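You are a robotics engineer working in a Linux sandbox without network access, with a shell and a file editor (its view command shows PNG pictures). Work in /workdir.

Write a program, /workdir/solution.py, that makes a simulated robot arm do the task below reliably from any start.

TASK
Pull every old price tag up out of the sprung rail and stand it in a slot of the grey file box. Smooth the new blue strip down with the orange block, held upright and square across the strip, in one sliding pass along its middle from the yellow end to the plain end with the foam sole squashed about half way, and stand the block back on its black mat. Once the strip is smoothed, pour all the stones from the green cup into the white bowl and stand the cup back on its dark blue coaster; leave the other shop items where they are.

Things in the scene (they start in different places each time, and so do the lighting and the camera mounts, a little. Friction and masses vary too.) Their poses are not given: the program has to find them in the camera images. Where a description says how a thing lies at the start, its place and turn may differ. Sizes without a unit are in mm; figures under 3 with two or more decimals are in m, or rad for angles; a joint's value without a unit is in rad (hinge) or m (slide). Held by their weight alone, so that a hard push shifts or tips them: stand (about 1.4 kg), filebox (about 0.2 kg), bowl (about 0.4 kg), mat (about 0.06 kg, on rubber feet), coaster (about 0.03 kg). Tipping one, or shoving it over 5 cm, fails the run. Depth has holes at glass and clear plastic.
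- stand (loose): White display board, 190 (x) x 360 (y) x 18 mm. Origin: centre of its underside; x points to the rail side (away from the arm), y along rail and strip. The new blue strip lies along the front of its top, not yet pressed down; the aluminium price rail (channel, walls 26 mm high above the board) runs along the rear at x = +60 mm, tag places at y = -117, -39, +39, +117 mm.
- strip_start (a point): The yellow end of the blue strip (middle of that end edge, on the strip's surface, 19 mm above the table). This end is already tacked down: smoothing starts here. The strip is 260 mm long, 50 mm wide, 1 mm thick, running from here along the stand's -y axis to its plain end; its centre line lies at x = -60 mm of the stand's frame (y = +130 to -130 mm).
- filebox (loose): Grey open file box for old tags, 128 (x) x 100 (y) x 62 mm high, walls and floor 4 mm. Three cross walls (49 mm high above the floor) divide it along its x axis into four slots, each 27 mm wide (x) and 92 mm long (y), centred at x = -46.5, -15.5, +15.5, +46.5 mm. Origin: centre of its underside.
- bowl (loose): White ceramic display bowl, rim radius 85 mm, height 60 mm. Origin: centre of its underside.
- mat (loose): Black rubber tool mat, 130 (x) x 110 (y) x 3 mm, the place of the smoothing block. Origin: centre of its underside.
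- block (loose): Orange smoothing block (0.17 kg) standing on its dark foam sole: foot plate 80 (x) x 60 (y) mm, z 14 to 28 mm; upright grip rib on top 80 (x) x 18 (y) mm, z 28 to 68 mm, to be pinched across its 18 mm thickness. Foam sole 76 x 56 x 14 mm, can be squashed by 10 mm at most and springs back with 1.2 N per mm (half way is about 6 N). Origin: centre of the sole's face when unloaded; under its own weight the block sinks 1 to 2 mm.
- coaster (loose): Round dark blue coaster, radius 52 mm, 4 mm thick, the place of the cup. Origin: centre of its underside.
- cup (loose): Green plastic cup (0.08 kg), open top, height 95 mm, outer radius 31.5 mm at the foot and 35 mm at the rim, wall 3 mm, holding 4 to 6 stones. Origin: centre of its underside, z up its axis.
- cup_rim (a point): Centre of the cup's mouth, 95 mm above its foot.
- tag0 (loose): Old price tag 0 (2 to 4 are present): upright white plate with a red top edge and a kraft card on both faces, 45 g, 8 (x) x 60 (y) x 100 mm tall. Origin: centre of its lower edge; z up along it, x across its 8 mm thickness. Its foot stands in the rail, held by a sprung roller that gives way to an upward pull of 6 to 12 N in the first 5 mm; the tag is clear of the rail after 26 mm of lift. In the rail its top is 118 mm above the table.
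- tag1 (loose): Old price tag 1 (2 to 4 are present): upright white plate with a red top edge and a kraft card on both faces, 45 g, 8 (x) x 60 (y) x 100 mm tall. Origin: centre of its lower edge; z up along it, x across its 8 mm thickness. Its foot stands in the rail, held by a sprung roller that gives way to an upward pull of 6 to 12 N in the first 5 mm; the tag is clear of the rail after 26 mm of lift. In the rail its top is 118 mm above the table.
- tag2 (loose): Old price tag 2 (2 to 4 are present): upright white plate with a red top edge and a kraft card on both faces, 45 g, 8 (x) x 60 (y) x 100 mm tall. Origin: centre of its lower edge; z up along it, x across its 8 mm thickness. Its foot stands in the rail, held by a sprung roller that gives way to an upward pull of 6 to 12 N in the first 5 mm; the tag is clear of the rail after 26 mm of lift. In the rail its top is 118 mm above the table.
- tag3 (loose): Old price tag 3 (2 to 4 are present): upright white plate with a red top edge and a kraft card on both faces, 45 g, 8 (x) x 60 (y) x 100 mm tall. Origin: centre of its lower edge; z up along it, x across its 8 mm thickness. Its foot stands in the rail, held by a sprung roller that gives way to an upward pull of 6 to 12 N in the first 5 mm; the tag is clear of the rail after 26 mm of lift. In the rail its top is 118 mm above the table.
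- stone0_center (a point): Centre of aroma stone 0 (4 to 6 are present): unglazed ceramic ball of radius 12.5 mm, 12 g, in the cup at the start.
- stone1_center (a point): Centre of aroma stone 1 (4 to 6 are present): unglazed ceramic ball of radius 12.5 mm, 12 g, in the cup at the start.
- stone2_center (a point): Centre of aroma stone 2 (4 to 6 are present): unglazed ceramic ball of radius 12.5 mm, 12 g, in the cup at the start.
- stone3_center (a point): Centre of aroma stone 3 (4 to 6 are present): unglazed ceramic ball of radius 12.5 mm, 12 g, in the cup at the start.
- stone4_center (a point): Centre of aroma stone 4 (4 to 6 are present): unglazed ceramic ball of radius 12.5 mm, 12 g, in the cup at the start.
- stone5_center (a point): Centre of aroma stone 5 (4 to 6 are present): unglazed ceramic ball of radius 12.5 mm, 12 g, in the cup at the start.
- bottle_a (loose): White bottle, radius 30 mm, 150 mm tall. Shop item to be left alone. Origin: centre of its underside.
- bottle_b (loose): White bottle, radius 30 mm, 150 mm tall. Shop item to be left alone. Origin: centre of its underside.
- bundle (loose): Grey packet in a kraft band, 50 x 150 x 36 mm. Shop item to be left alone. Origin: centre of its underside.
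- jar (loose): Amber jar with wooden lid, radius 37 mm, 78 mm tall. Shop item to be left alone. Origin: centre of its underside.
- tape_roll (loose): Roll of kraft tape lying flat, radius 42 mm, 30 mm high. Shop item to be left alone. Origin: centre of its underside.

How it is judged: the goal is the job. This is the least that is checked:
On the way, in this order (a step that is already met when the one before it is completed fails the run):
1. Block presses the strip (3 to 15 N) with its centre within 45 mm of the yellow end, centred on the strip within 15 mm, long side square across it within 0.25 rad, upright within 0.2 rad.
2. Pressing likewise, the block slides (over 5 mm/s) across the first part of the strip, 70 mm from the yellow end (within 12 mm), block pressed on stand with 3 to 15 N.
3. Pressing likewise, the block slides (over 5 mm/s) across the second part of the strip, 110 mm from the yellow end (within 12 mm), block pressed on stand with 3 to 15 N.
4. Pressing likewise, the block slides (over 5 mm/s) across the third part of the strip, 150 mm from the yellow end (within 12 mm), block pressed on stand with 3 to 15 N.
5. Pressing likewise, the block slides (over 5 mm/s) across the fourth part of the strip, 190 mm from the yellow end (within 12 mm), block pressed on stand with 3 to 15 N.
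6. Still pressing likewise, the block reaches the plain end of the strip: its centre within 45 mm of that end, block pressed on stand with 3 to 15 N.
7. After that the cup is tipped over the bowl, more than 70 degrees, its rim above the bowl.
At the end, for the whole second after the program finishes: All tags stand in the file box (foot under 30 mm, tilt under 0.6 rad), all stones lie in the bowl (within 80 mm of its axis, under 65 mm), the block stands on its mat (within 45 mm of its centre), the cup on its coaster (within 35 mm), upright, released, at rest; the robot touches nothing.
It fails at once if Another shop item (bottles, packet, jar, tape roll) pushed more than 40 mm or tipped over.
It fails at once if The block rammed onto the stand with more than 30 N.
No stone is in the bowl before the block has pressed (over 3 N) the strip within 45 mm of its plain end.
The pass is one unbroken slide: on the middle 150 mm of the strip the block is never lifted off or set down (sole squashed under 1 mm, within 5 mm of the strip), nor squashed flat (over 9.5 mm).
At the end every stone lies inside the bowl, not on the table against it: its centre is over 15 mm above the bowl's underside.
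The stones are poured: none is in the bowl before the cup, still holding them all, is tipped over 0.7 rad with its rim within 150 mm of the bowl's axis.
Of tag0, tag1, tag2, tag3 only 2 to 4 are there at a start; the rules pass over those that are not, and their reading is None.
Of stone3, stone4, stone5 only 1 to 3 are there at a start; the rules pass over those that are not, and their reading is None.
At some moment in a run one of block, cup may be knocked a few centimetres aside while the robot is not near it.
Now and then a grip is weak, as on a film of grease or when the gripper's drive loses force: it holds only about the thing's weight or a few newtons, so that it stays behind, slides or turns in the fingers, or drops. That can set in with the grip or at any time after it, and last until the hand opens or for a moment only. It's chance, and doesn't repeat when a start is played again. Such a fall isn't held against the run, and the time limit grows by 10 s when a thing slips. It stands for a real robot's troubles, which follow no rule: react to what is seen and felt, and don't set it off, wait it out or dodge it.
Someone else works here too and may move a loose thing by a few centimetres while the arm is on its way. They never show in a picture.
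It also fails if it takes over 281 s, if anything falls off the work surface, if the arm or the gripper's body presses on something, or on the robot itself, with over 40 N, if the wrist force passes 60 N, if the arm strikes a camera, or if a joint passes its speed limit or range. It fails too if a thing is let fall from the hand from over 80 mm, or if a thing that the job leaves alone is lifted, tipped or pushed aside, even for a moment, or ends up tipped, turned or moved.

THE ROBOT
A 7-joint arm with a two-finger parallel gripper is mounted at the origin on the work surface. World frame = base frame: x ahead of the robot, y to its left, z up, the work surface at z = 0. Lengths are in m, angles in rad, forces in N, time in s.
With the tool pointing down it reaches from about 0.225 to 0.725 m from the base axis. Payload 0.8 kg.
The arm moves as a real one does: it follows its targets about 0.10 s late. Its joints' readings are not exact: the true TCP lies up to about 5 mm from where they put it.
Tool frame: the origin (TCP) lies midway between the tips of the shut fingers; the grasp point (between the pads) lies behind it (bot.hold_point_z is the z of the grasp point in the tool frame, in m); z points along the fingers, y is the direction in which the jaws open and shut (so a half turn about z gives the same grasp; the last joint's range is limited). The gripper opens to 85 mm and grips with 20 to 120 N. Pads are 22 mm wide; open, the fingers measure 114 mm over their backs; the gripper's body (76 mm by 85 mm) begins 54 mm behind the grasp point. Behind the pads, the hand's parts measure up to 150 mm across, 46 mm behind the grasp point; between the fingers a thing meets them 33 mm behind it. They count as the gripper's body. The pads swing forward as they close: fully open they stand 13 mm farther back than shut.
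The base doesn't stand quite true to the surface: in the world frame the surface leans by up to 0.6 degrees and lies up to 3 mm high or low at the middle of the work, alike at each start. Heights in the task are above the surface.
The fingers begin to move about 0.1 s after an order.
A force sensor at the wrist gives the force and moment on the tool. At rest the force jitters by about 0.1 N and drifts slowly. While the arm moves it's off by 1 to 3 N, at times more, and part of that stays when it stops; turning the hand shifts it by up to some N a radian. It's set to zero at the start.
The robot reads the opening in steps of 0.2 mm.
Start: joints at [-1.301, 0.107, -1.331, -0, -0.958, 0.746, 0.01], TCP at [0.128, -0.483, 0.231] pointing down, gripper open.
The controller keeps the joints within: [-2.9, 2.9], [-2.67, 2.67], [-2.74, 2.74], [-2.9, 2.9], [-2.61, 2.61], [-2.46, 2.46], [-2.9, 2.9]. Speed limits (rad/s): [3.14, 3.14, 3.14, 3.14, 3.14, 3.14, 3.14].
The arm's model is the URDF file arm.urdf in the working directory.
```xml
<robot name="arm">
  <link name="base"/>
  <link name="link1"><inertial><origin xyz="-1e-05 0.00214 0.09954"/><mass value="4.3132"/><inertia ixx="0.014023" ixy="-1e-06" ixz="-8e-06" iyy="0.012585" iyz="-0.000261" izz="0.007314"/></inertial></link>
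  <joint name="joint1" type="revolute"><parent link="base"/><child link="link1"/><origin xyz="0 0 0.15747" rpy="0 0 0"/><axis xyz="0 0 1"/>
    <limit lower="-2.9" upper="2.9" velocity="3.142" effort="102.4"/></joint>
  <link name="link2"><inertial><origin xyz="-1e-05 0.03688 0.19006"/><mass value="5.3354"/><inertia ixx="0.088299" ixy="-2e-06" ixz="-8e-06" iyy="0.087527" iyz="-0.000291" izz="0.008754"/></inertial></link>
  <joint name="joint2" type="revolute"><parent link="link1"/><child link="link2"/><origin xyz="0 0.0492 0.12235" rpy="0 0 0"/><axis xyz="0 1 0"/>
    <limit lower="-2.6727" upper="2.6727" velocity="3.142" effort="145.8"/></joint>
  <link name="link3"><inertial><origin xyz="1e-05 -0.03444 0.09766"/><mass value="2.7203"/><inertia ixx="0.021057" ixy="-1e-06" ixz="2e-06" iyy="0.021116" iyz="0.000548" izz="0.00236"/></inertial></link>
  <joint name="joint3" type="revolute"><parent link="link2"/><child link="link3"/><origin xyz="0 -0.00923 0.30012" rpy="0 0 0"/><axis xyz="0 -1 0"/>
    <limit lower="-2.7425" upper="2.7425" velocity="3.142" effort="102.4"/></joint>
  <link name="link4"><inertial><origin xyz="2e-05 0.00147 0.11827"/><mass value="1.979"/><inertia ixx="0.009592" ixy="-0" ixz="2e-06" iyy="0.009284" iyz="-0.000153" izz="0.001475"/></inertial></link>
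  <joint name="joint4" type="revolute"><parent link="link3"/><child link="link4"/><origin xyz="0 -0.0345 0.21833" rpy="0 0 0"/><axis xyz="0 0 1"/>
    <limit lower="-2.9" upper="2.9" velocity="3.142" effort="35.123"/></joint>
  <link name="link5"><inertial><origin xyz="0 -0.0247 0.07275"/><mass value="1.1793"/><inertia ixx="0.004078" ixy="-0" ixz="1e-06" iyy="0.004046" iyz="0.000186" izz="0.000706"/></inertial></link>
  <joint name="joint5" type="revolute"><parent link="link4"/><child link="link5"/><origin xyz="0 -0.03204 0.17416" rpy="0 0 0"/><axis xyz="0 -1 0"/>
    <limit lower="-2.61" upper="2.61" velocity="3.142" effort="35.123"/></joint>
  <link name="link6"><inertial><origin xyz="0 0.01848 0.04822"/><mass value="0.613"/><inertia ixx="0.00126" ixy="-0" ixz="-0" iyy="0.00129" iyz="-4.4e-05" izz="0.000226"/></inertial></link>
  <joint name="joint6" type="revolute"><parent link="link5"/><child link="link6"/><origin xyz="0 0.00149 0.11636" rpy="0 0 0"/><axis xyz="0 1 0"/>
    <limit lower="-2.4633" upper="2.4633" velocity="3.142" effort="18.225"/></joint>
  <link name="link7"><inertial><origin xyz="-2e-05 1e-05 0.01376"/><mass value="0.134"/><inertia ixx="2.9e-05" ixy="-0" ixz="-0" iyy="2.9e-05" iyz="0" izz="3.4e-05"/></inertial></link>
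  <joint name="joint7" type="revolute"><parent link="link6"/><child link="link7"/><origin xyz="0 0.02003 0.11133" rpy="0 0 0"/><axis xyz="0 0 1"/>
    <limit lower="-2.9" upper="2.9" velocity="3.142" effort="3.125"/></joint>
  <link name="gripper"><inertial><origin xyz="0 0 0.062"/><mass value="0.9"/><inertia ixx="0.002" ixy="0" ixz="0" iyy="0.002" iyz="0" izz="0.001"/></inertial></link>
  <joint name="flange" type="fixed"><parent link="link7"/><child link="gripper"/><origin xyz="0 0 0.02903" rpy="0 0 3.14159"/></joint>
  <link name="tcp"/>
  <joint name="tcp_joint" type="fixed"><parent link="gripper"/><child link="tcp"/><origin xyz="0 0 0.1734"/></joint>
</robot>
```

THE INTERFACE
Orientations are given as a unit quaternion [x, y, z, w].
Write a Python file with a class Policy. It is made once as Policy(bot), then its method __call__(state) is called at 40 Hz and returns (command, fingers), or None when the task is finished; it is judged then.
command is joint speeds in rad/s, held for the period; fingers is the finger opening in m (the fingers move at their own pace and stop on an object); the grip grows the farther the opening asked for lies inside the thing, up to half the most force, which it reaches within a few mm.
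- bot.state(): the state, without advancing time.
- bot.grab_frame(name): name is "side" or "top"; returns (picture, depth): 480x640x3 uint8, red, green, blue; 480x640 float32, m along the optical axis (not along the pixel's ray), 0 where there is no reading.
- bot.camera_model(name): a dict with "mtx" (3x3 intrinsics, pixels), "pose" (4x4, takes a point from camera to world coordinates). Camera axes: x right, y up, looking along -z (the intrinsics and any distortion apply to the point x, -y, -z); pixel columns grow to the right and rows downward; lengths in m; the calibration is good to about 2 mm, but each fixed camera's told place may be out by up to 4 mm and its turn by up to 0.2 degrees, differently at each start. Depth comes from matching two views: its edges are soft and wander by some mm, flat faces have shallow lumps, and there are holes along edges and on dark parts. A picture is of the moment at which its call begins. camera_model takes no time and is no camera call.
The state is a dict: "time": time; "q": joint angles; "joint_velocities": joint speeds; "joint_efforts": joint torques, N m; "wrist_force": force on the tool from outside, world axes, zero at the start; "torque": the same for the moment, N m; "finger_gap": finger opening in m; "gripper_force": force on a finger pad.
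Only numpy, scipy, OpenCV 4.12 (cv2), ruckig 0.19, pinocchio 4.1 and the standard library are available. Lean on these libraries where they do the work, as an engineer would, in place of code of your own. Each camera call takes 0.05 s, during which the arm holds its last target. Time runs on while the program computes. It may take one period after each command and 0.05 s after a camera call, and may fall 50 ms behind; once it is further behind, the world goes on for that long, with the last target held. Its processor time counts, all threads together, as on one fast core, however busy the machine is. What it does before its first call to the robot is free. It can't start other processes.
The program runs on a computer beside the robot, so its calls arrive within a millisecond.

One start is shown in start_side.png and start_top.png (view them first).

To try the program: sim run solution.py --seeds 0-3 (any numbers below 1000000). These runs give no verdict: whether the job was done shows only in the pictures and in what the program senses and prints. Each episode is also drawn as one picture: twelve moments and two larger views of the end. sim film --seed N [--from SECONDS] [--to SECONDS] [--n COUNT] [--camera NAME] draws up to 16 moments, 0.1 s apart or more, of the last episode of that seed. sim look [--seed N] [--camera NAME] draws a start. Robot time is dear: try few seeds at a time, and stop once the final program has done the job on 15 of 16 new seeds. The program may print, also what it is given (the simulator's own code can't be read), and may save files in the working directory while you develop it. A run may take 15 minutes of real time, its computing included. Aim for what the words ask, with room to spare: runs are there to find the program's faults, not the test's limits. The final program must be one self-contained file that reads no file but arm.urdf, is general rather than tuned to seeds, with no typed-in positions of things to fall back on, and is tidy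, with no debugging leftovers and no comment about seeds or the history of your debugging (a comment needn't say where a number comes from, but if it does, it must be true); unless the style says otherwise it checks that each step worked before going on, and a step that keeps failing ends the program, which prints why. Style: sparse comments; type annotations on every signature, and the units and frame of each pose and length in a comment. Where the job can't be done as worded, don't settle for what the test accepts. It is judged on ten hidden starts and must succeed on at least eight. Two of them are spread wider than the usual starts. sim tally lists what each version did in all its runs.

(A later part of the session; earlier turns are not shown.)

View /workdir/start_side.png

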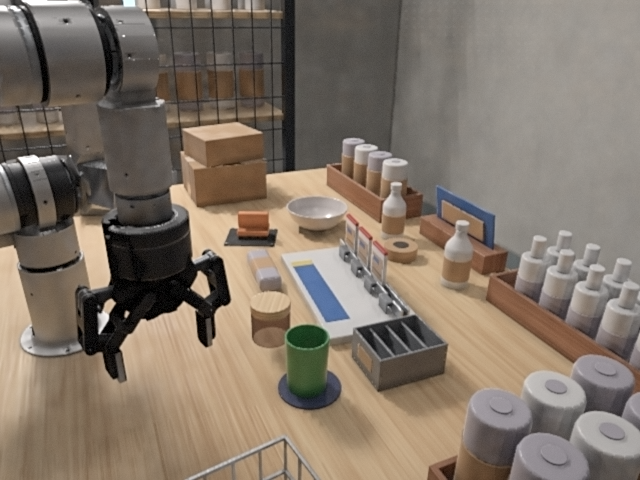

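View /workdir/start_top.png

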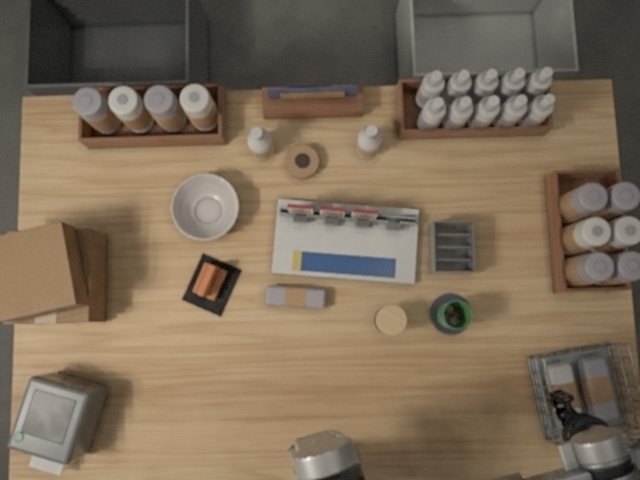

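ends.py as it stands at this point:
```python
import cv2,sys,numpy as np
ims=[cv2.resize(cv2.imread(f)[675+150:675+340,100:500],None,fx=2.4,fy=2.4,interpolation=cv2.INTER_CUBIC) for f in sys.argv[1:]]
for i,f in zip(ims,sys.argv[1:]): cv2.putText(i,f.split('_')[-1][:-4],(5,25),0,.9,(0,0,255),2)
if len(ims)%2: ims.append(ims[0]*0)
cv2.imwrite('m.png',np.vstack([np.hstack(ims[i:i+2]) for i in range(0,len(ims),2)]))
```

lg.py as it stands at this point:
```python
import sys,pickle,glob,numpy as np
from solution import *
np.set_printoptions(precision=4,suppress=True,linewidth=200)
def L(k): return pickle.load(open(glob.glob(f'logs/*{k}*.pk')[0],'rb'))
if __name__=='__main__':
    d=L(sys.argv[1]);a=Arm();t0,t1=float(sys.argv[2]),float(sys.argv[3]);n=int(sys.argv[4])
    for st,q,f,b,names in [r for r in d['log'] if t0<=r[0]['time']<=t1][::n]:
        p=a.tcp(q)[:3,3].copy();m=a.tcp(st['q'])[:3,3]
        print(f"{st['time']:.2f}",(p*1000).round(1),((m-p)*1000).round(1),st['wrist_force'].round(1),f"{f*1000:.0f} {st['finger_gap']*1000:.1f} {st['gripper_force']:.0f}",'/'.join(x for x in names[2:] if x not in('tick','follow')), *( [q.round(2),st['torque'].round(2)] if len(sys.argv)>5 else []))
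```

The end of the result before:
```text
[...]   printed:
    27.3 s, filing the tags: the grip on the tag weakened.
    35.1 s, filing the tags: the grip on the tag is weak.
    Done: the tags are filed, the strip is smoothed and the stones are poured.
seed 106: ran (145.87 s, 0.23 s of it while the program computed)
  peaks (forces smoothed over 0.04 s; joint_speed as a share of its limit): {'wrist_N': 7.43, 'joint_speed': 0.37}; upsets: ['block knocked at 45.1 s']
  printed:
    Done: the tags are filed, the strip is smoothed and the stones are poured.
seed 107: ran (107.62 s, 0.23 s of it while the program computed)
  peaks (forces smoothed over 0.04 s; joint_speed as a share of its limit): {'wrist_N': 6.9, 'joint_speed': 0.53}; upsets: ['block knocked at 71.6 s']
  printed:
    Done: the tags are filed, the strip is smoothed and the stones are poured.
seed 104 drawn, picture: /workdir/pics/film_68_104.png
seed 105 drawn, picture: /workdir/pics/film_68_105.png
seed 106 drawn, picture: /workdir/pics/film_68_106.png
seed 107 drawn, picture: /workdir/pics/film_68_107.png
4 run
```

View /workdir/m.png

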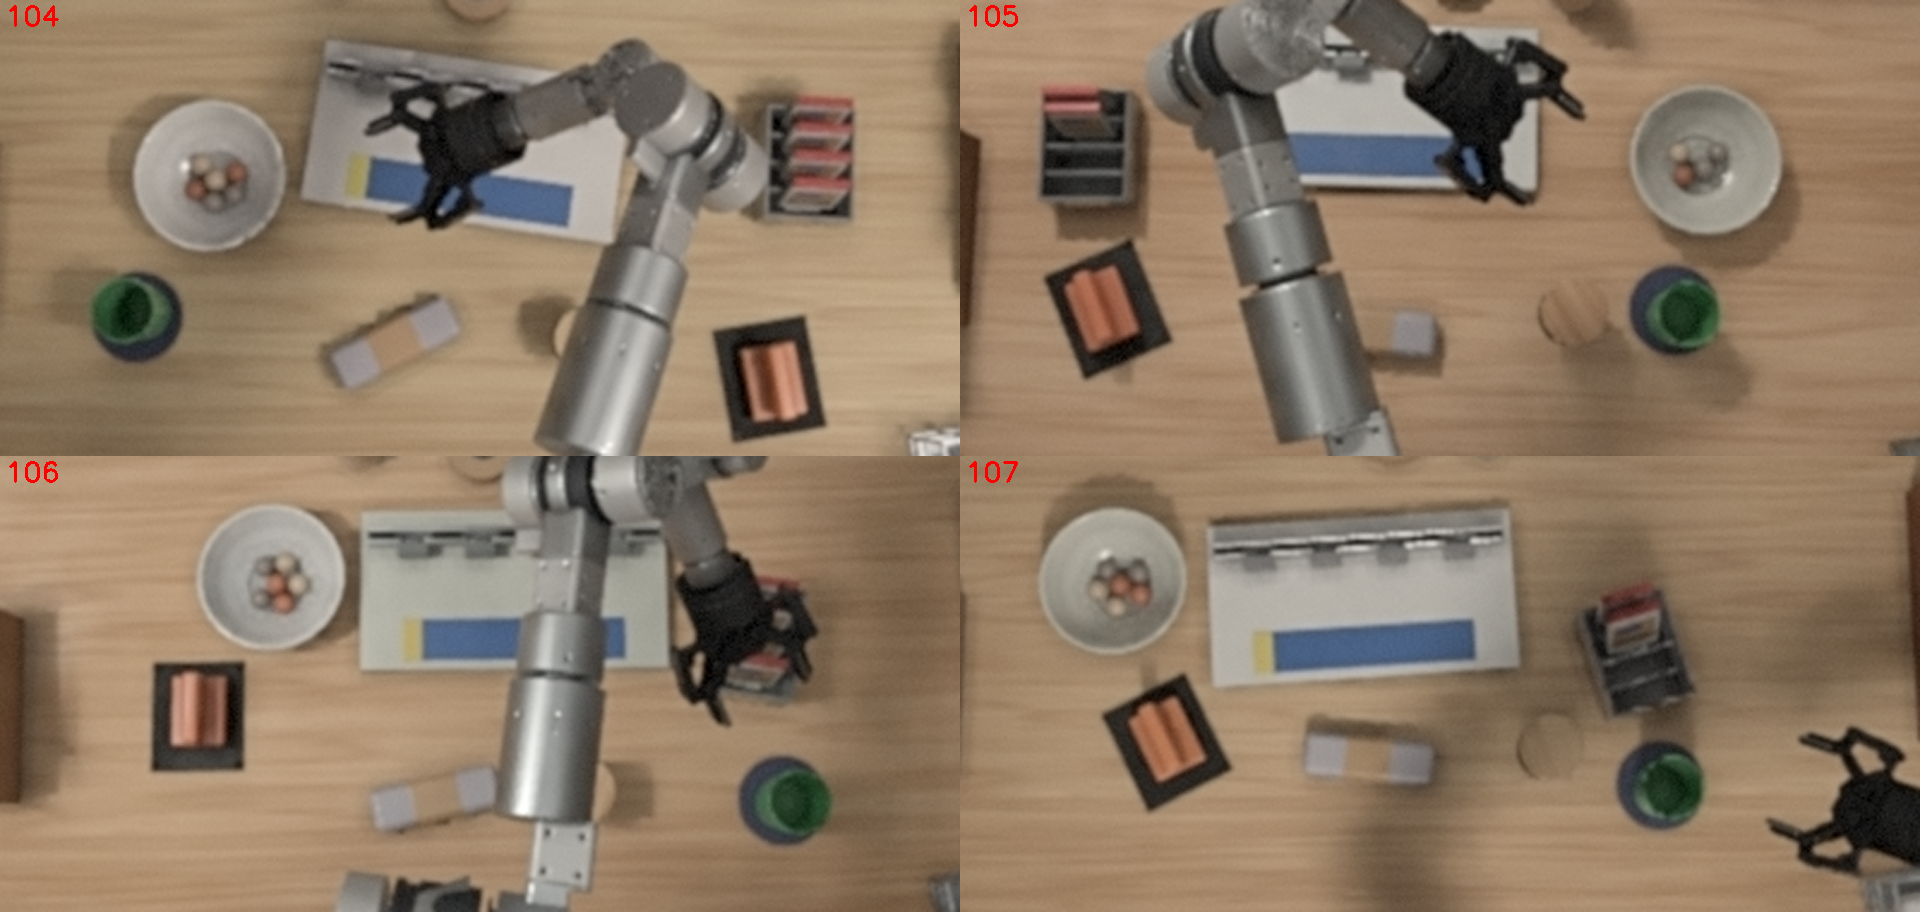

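```bash
cd /workdir && sim run solution.py --seeds 108-111 && python3 ends.py $(ls -t pics/film_*_1{08,09,10,11}.png | head -4 | sort)
```

View /workdir/m.png

```text
seed 108: ran (106.64 s, 0.09 s of it while the program computed)
  peaks (forces smoothed over 0.04 s; joint_speed as a share of its limit): {'wrist_N': 6.91, 'joint_speed': 0.44}; upsets: ['block knocked at 75.5 s', 'bowl was moved 27 mm at 78.3 s']
  printed:
    Done: the tags are filed, the strip is smoothed and the stones are poured.
seed 109: ran (157.12 s, 0.17 s of it while the program computed)
  peaks (forces smoothed over 0.04 s; joint_speed as a share of its limit): {'wrist_N': 7.01, 'joint_speed': 0.43}
  printed:
    88.4 s, smoothing the strip: the grip on the block weakened.
    Done: the tags are filed, the strip is smoothed and the stones are poured.
seed 110: ran (138.79 s, 0.24 s of it while the program computed)
  peaks (forces smoothed over 0.04 s; joint_speed as a share of its limit): {'wrist_N': 7.53, 'joint_speed': 0.43}; upsets: ['cup knocked at 48.8 s']
  printed:
    67.7 s, smoothing the strip: the block slipped out of the fingers.
    Done: the tags are filed, the strip is smoothed and the stones are poured.
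seed 111: ran (144.0 s, 0.3 s of it while the program computed)
  peaks (forces smoothed over 0.04 s; joint_speed as a share of its limit): {'wrist_N': 6.92, 'joint_speed': 0.47}; upsets: ['block knocked at 12.8 s']
  printed:
    Done: the tags are filed, the strip is smoothed and the stones are poured.
seed 108 drawn, picture: /workdir/pics/film_72_108.png
seed 109 drawn, picture: /workdir/pics/film_72_109.png
seed 110 drawn, picture: /workdir/pics/film_72_110.png
seed 111 drawn, picture: /workdir/pics/film_72_111.png
4 run
```

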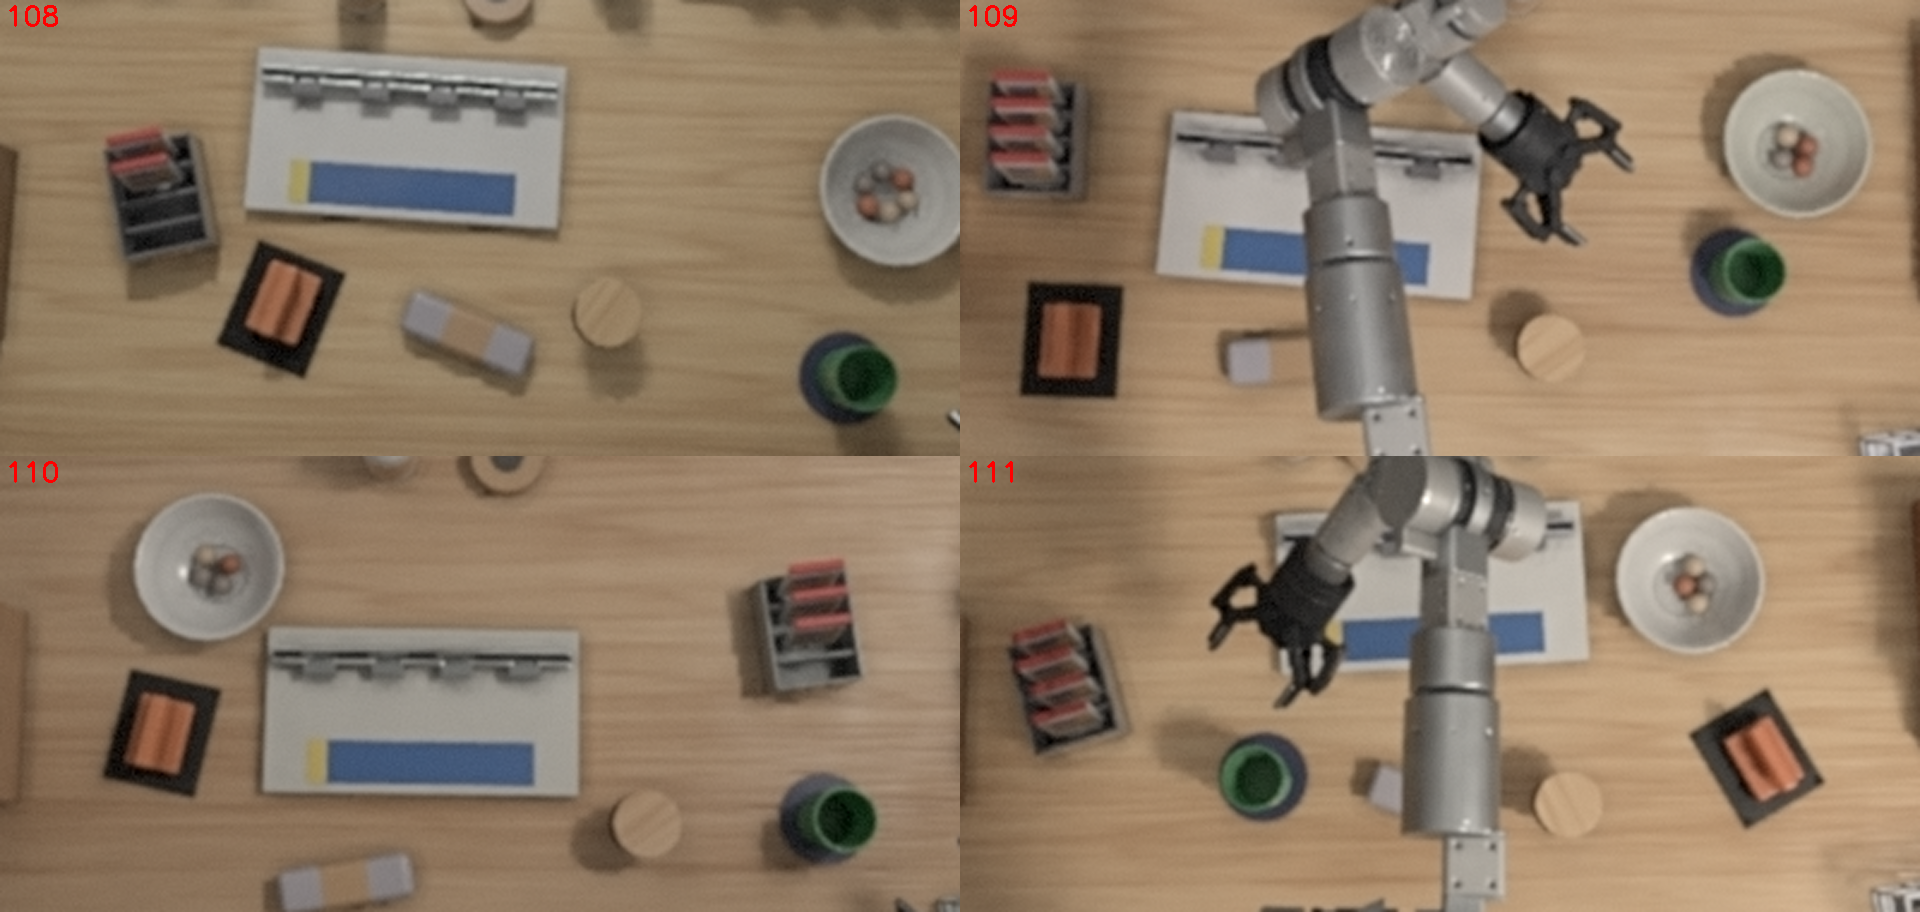

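```bash
cd /workdir && sim film --seed 110 --from 64 --to 94 --n 16; sim run solution.py --seeds 112-115 && python3 ends.py $(ls -t pics/film_*_11[2-5].png | head -4 | sort); ls -t pics/part*110*
```

View /workdir/m.png

```text
picture: /workdir/pics/part_2_110.png
seed 112: ran (129.28 s, 0.18 s of it while the program computed)
  peaks (forces smoothed over 0.04 s; joint_speed as a share of its limit): {'wrist_N': 7.14, 'joint_speed': 0.4}; upsets: ['block knocked at 53.8 s']
  printed:
    Done: the tags are filed, the strip is smoothed and the stones are poured.
seed 113: ran (123.38 s, 0.23 s of it while the program computed)
  peaks (forces smoothed over 0.04 s; joint_speed as a share of its limit): {'wrist_N': 7.13, 'joint_speed': 0.51}
  printed:
    Done: the tags are filed, the strip is smoothed and the stones are poured.
seed 114: ran (127.25 s, 0.17 s of it while the program computed)
  peaks (forces smoothed over 0.04 s; joint_speed as a share of its limit): {'wrist_N': 6.88, 'joint_speed': 0.51}; upsets: ['block knocked at 8.9 s']
  printed:
    Done: the tags are filed, the strip is smoothed and the stones are poured.
seed 115: ran (145.8 s, 0.28 s of it while the program computed)
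  peaks (forces smoothed over 0.04 s; joint_speed as a share of its limit): {'wrist_N': 7.04, 'joint_speed': 0.32}; upsets: ['block knocked at 34.2 s']
  printed:
    Done: the tags are filed, the strip is smoothed and the stones are poured.
seed 112 drawn, picture: /workdir/pics/film_76_112.png
seed 113 drawn, picture: /workdir/pics/film_76_113.png
seed 114 drawn, picture: /workdir/pics/film_76_114.png
seed 115 drawn, picture: /workdir/pics/film_76_115.png
4 run
pics/part_2_110.png
```

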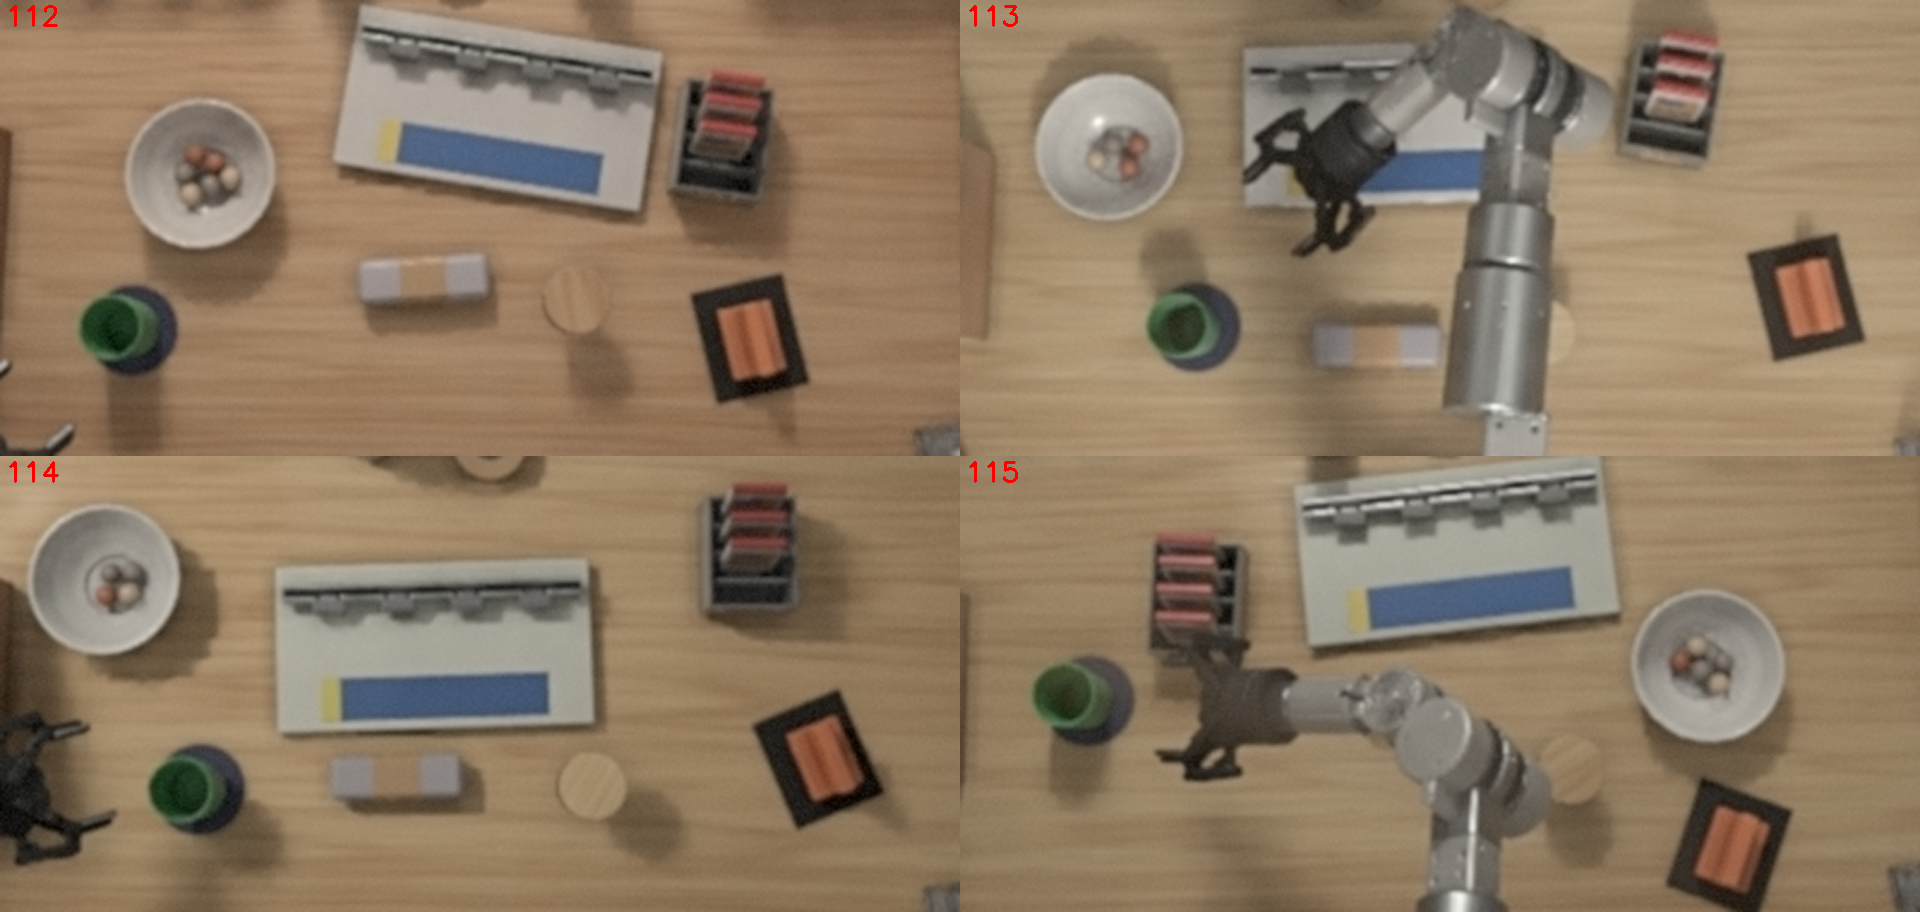

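```bash
cd /workdir && python3 - <<'E'
import cv2,glob,numpy as np,os
T=[]
for s in range(100,116):
    f=max(glob.glob(f'pics/film_*_{s}.png'),key=os.path.getmtime);im=cv2.imread(f)[675+100:675+400,690:1170].copy()
    cv2.putText(im,str(s),(5,25),0,.9,(0,0,255),2);T.append(im)
cv2.imwrite('m2.png',np.vstack([np.hstack(T[i:i+4]) for i in range(0,16,4)]))
E
cmp solution.py v_final1.py && echo same; sim tally | tail -40
```

View /workdir/m2.png

View /workdir/pics/part_2_110.png

```text
same
versions 1-2: 25 runs
version 3, dev.py: 1 runs, on seeds 0; peak wrist force 7 N, highest fall 0 mm, largest shift of a thing to be left alone 0 mm
version 4, dev.py: 1 runs, on seeds 0; peak wrist force 7 N, highest fall 0 mm, largest shift of a thing to be left alone 0 mm
version 5, dev.py: 3 runs, on seeds 1-3; peak wrist force 43 N, highest fall 90 mm, largest shift of a thing to be left alone 0 mm
version 6, dev.py: 4 runs, on seeds 1-4; peak wrist force 7 N, highest fall 84 mm, largest shift of a thing to be left alone 0 mm
version 7, dev.py: 4 runs, on seeds 2-5; peak wrist force 8 N, highest fall 75 mm, largest shift of a thing to be left alone 0 mm
version 8, dev.py: 4 runs, on seeds 4-7; peak wrist force 7 N, highest fall 126 mm, largest shift of a thing to be left alone 0 mm
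version 9, dev_inj1.py: 2 runs, on seeds 6-7; peak wrist force 7 N, highest fall 132 mm, largest shift of a thing to be left alone 1 mm
version 10, dev_inj1.py: 3 runs, on seeds 6-8; peak wrist force 7 N, highest fall 119 mm, largest shift of a thing to be left alone 0 mm
version 11, dev_inj1.py: 2 runs, on seeds 6-7; peak wrist force 14 N, highest fall 119 mm, largest shift of a thing to be left alone 3 mm
version 12, dev.py: 8 runs, on seeds 6-13; peak wrist force 8 N, highest fall 103 mm, largest shift of a thing to be left alone 0 mm
version 13, dev_inj2.py: 3 runs, on seeds 14-16; peak wrist force 9 N, highest fall 78 mm, largest shift of a thing to be left alone 3 mm
version 14, solution.py as it stands: 16 runs, on seeds 100-115; peak wrist force 8 N, highest fall 107 mm, largest shift of a thing to be left alone 0 mm
```

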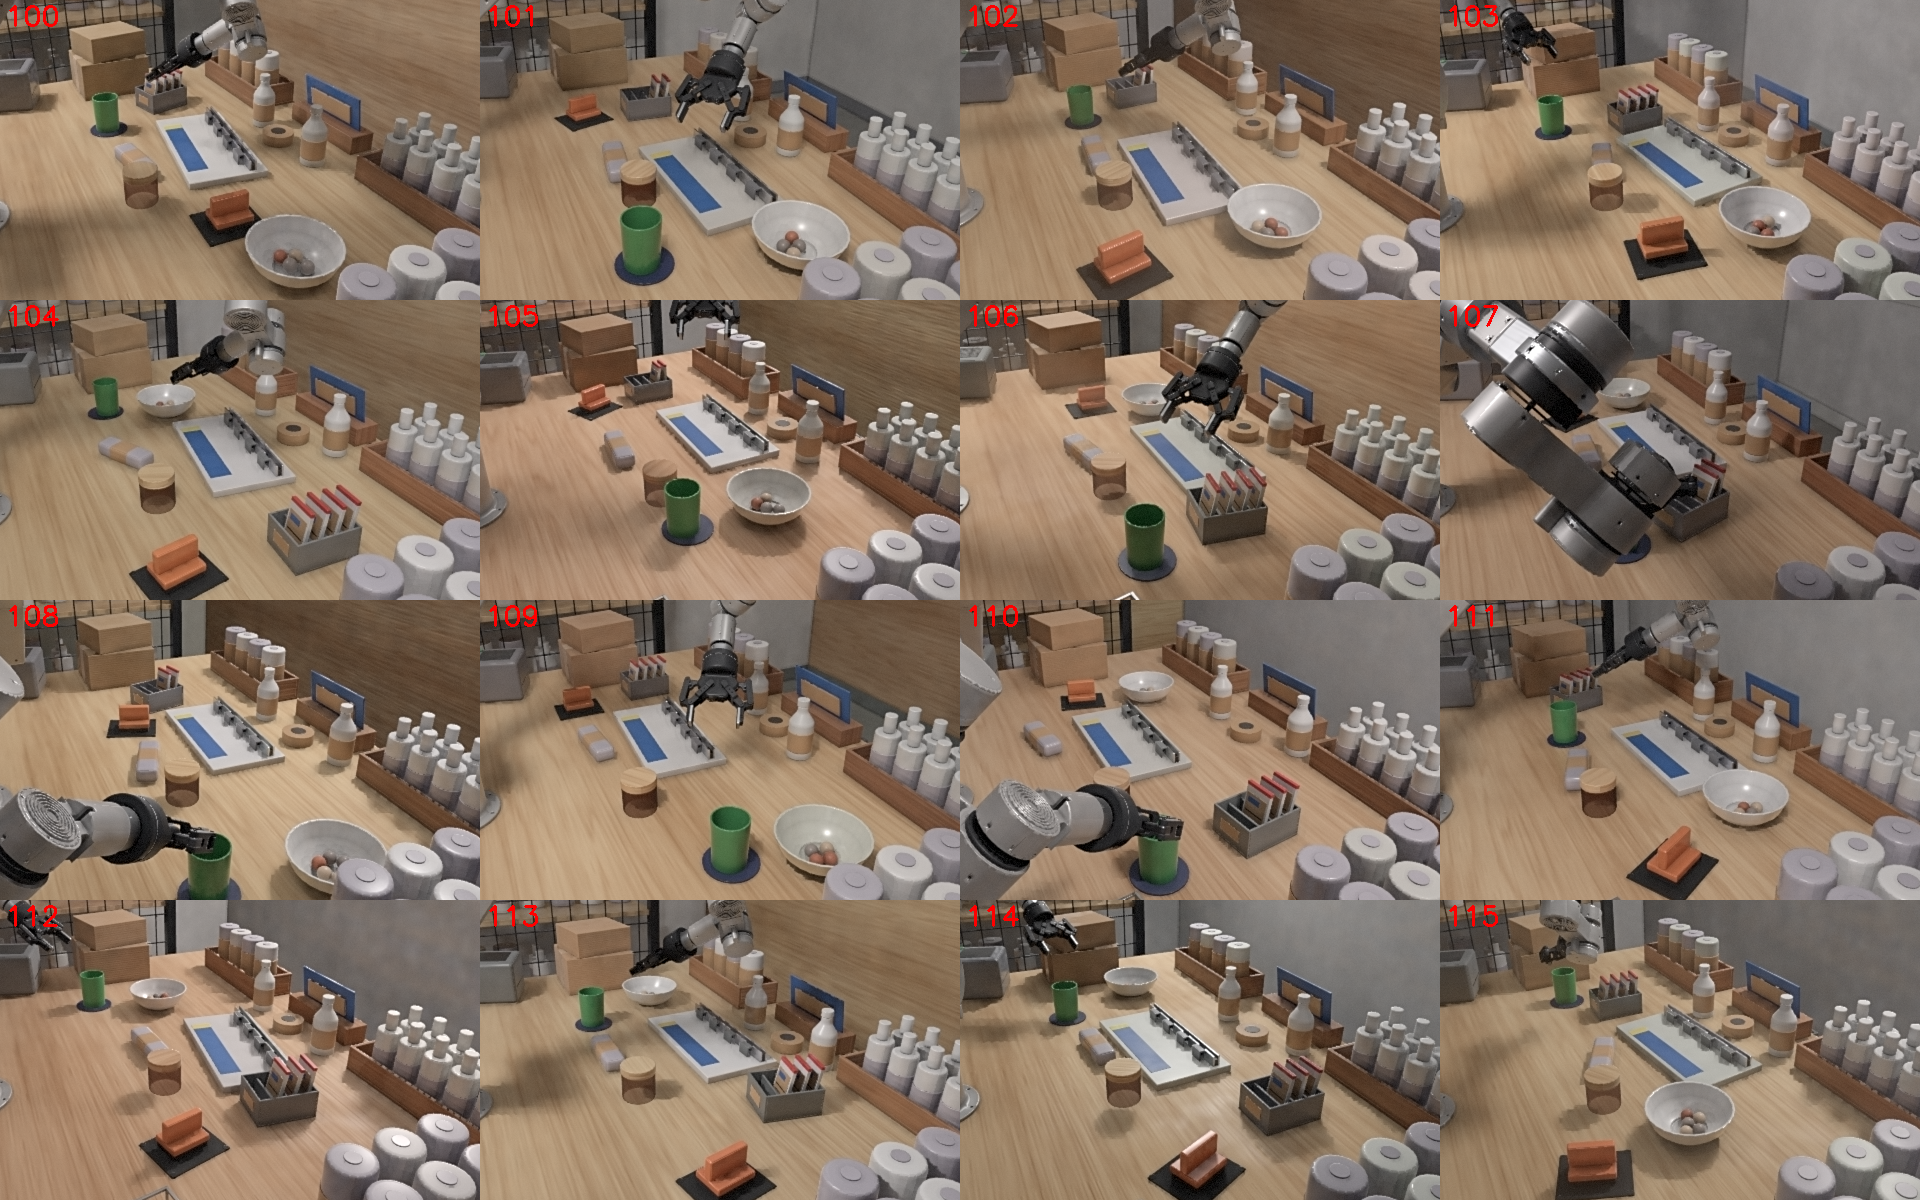

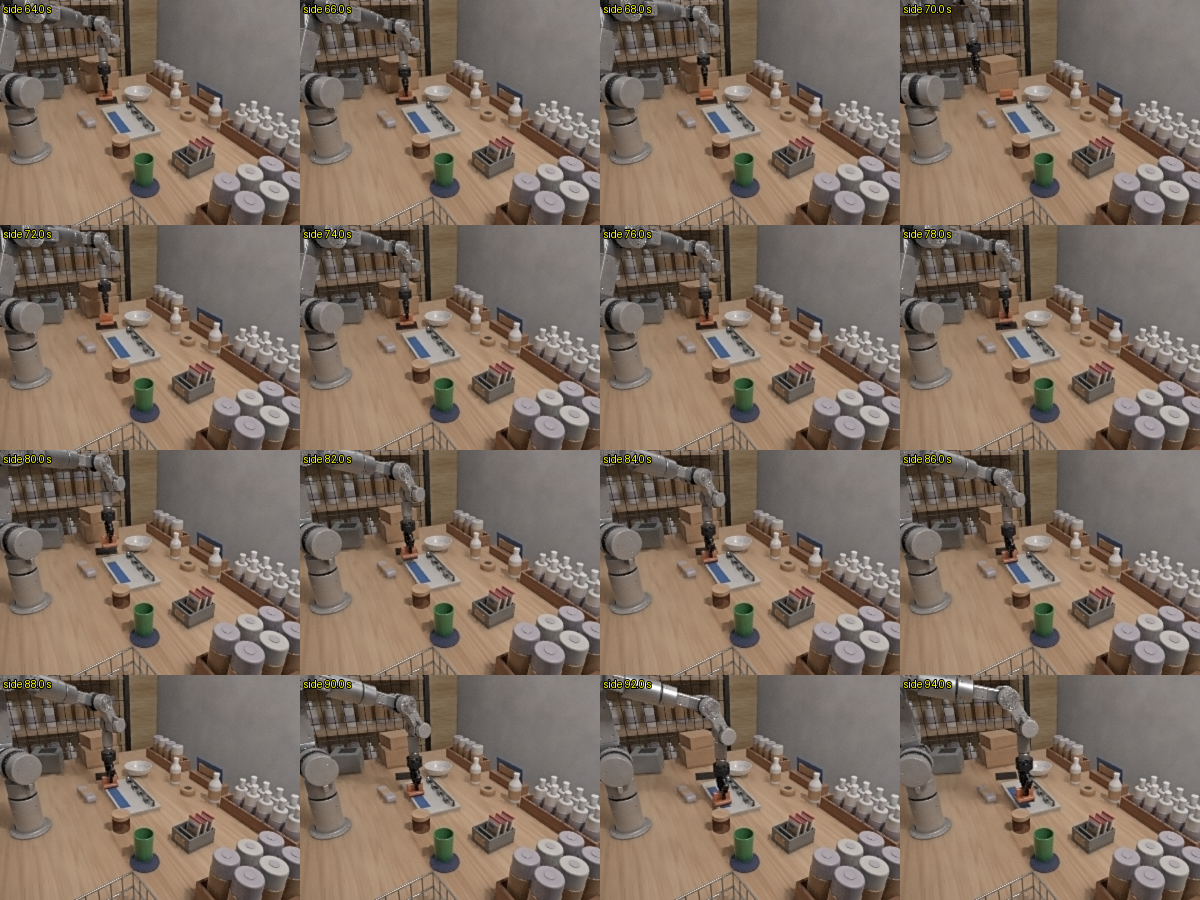

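```bash
cd /workdir && sim --help; sim tally --help; ls -tr pics | grep film | head -60 | tr '\n' ' '; ls -tr logs/*.pk | tr '\n' ' '
```

```text
usage: sim [-h] {run,look,film,tally} ...

positional arguments:
  {run,look,film,tally}

options:
  -h, --help            show this help message and exit
usage: sim tally [-h] [program]

positional arguments:
  program

options:
  -h, --help  show this help message and exit
film_26_0.png film_27_0.png film_30_1.png film_30_2.png film_30_3.png film_34_1.png film_34_2.png film_34_3.png film_34_4.png film_38_2.png film_38_3.png film_38_4.png film_38_5.png film_42_4.png film_42_5.png film_42_6.png film_42_7.png film_44_6.png film_44_7.png film_47_6.png film_47_7.png film_47_8.png film_49_6.png film_49_7.png film_57_6.png film_57_7.png film_57_8.png film_57_9.png film_57_10.png film_57_11.png film_57_12.png film_57_13.png film_60_14.png film_60_15.png film_60_16.png film_64_100.png film_64_101.png film_64_102.png film_64_103.png film_68_104.png film_68_105.png film_68_106.png film_68_107.png film_72_108.png film_72_109.png film_72_110.png film_72_111.png film_76_112.png film_76_113.png film_76_114.png film_76_115.png logs/1799227029_26983.pk logs/1799227029_26982.pk logs/1799227675_16781.pk logs/1799227675_16782.pk logs/1799227994_28654.pk logs/1799227994_28652.pk logs/1799227994_28653.pk logs/1799227994_28649.pk logs/1799228249_11432.pk logs/1799228331_17570.pk logs/1799228366_20601.pk logs/1799228308_16040.pk logs/1799229058_9095.pk logs/1799229058_9098.pk logs/1799229058_9096.pk
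```

View /workdir/pics/film_27_0.png

```bash
cd /workdir && cat > t14.py <<'E'
from lg import *
a=Arm()
for k in ['28649','28652','28654','28653','11432','16040','17570','20601','9095','9098']:
    d=L(k)['log'];out=[];prev=None
    for i,(st,q,f,b,n) in enumerate(d):
        held=st['gripper_force']>3
        if prev and not held: out.append(f"{st['time']:.0f}:{n[-2] if len(n)>1 else ''}/{(a.tcp(st['q'])[2,3]+b[2])*1000:.0f}")
        prev=held
    print(k,' '.join(out))
E
python3 t14.py
```

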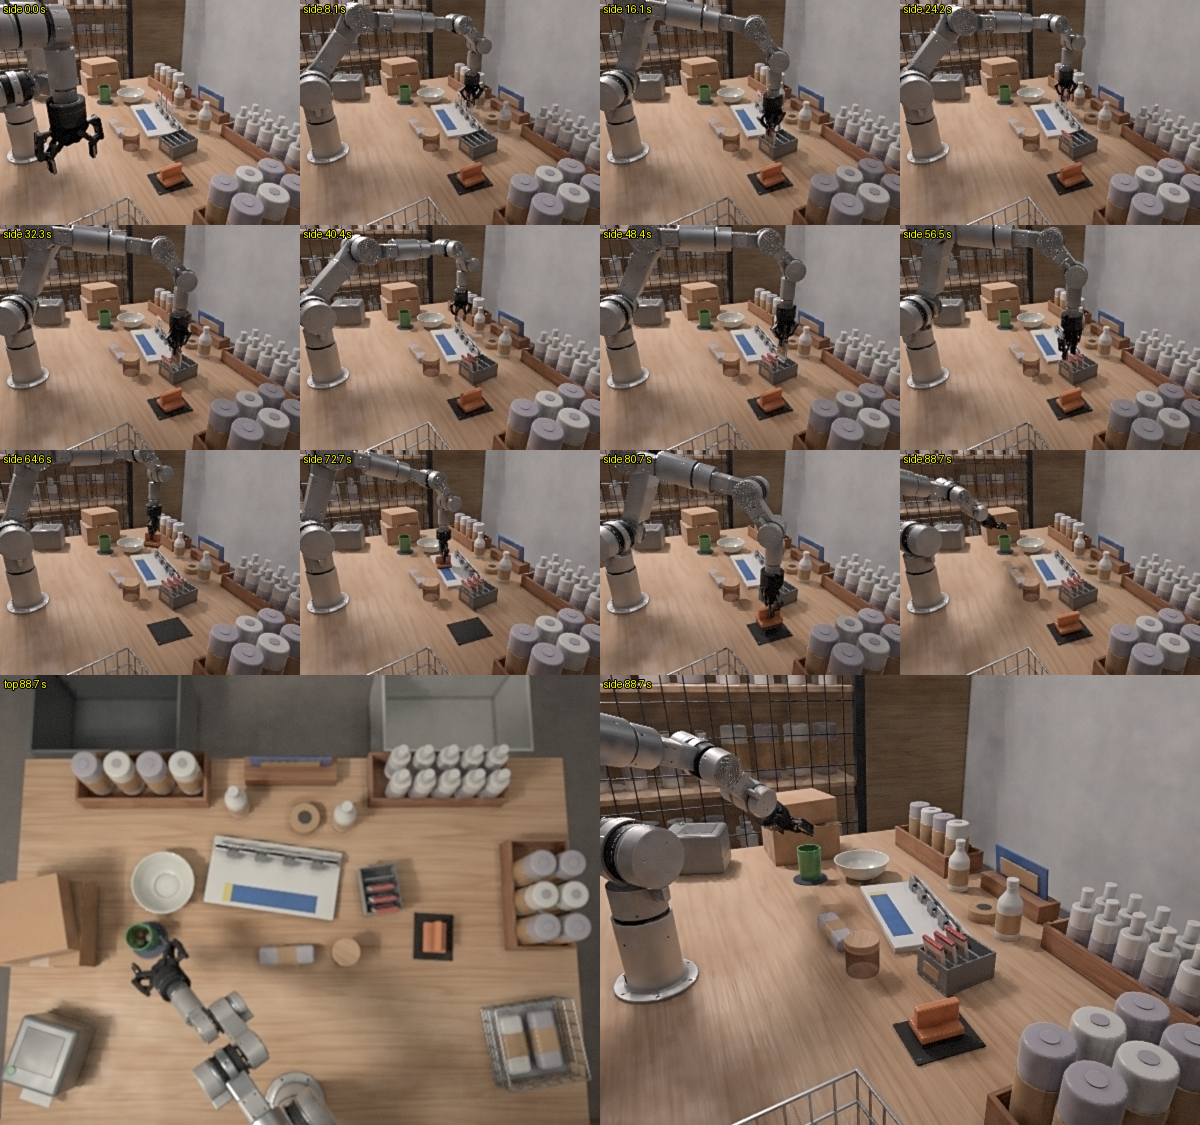

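```text
28649 20:open/80 37:open/80 46:open/93 63:open/79 72:open/90 90:open/79 127:open/33 161:open/79
28652 19:open/69 35:open/69 52:open/70 70:open/70 106:open/31 139:open/67
28654 20:open/73 39:open/72 77:open/34 109:open/71
28653 18:open/73 34:open/73 53:open/73 89:open/30 124:open/66 142:open/66
11432 21:open/72 38:open/73 48:open/84 65:open/73 85:open/48 103:open/30 133:open/68
16040 18:open/73 36:open/73 53:open/73 70:open/73 107:open/31 138:open/74
17570 18:open/80 36:open/79 73:open/35 101:open/70
20601 18:open/77 36:open/77 55:open/77 90:open/33 119:open/78
9095 13:follow/94 46:open/32 74:follow/126
9098 13:follow/102 47:open/39 65:follow/158 105:open/73
```

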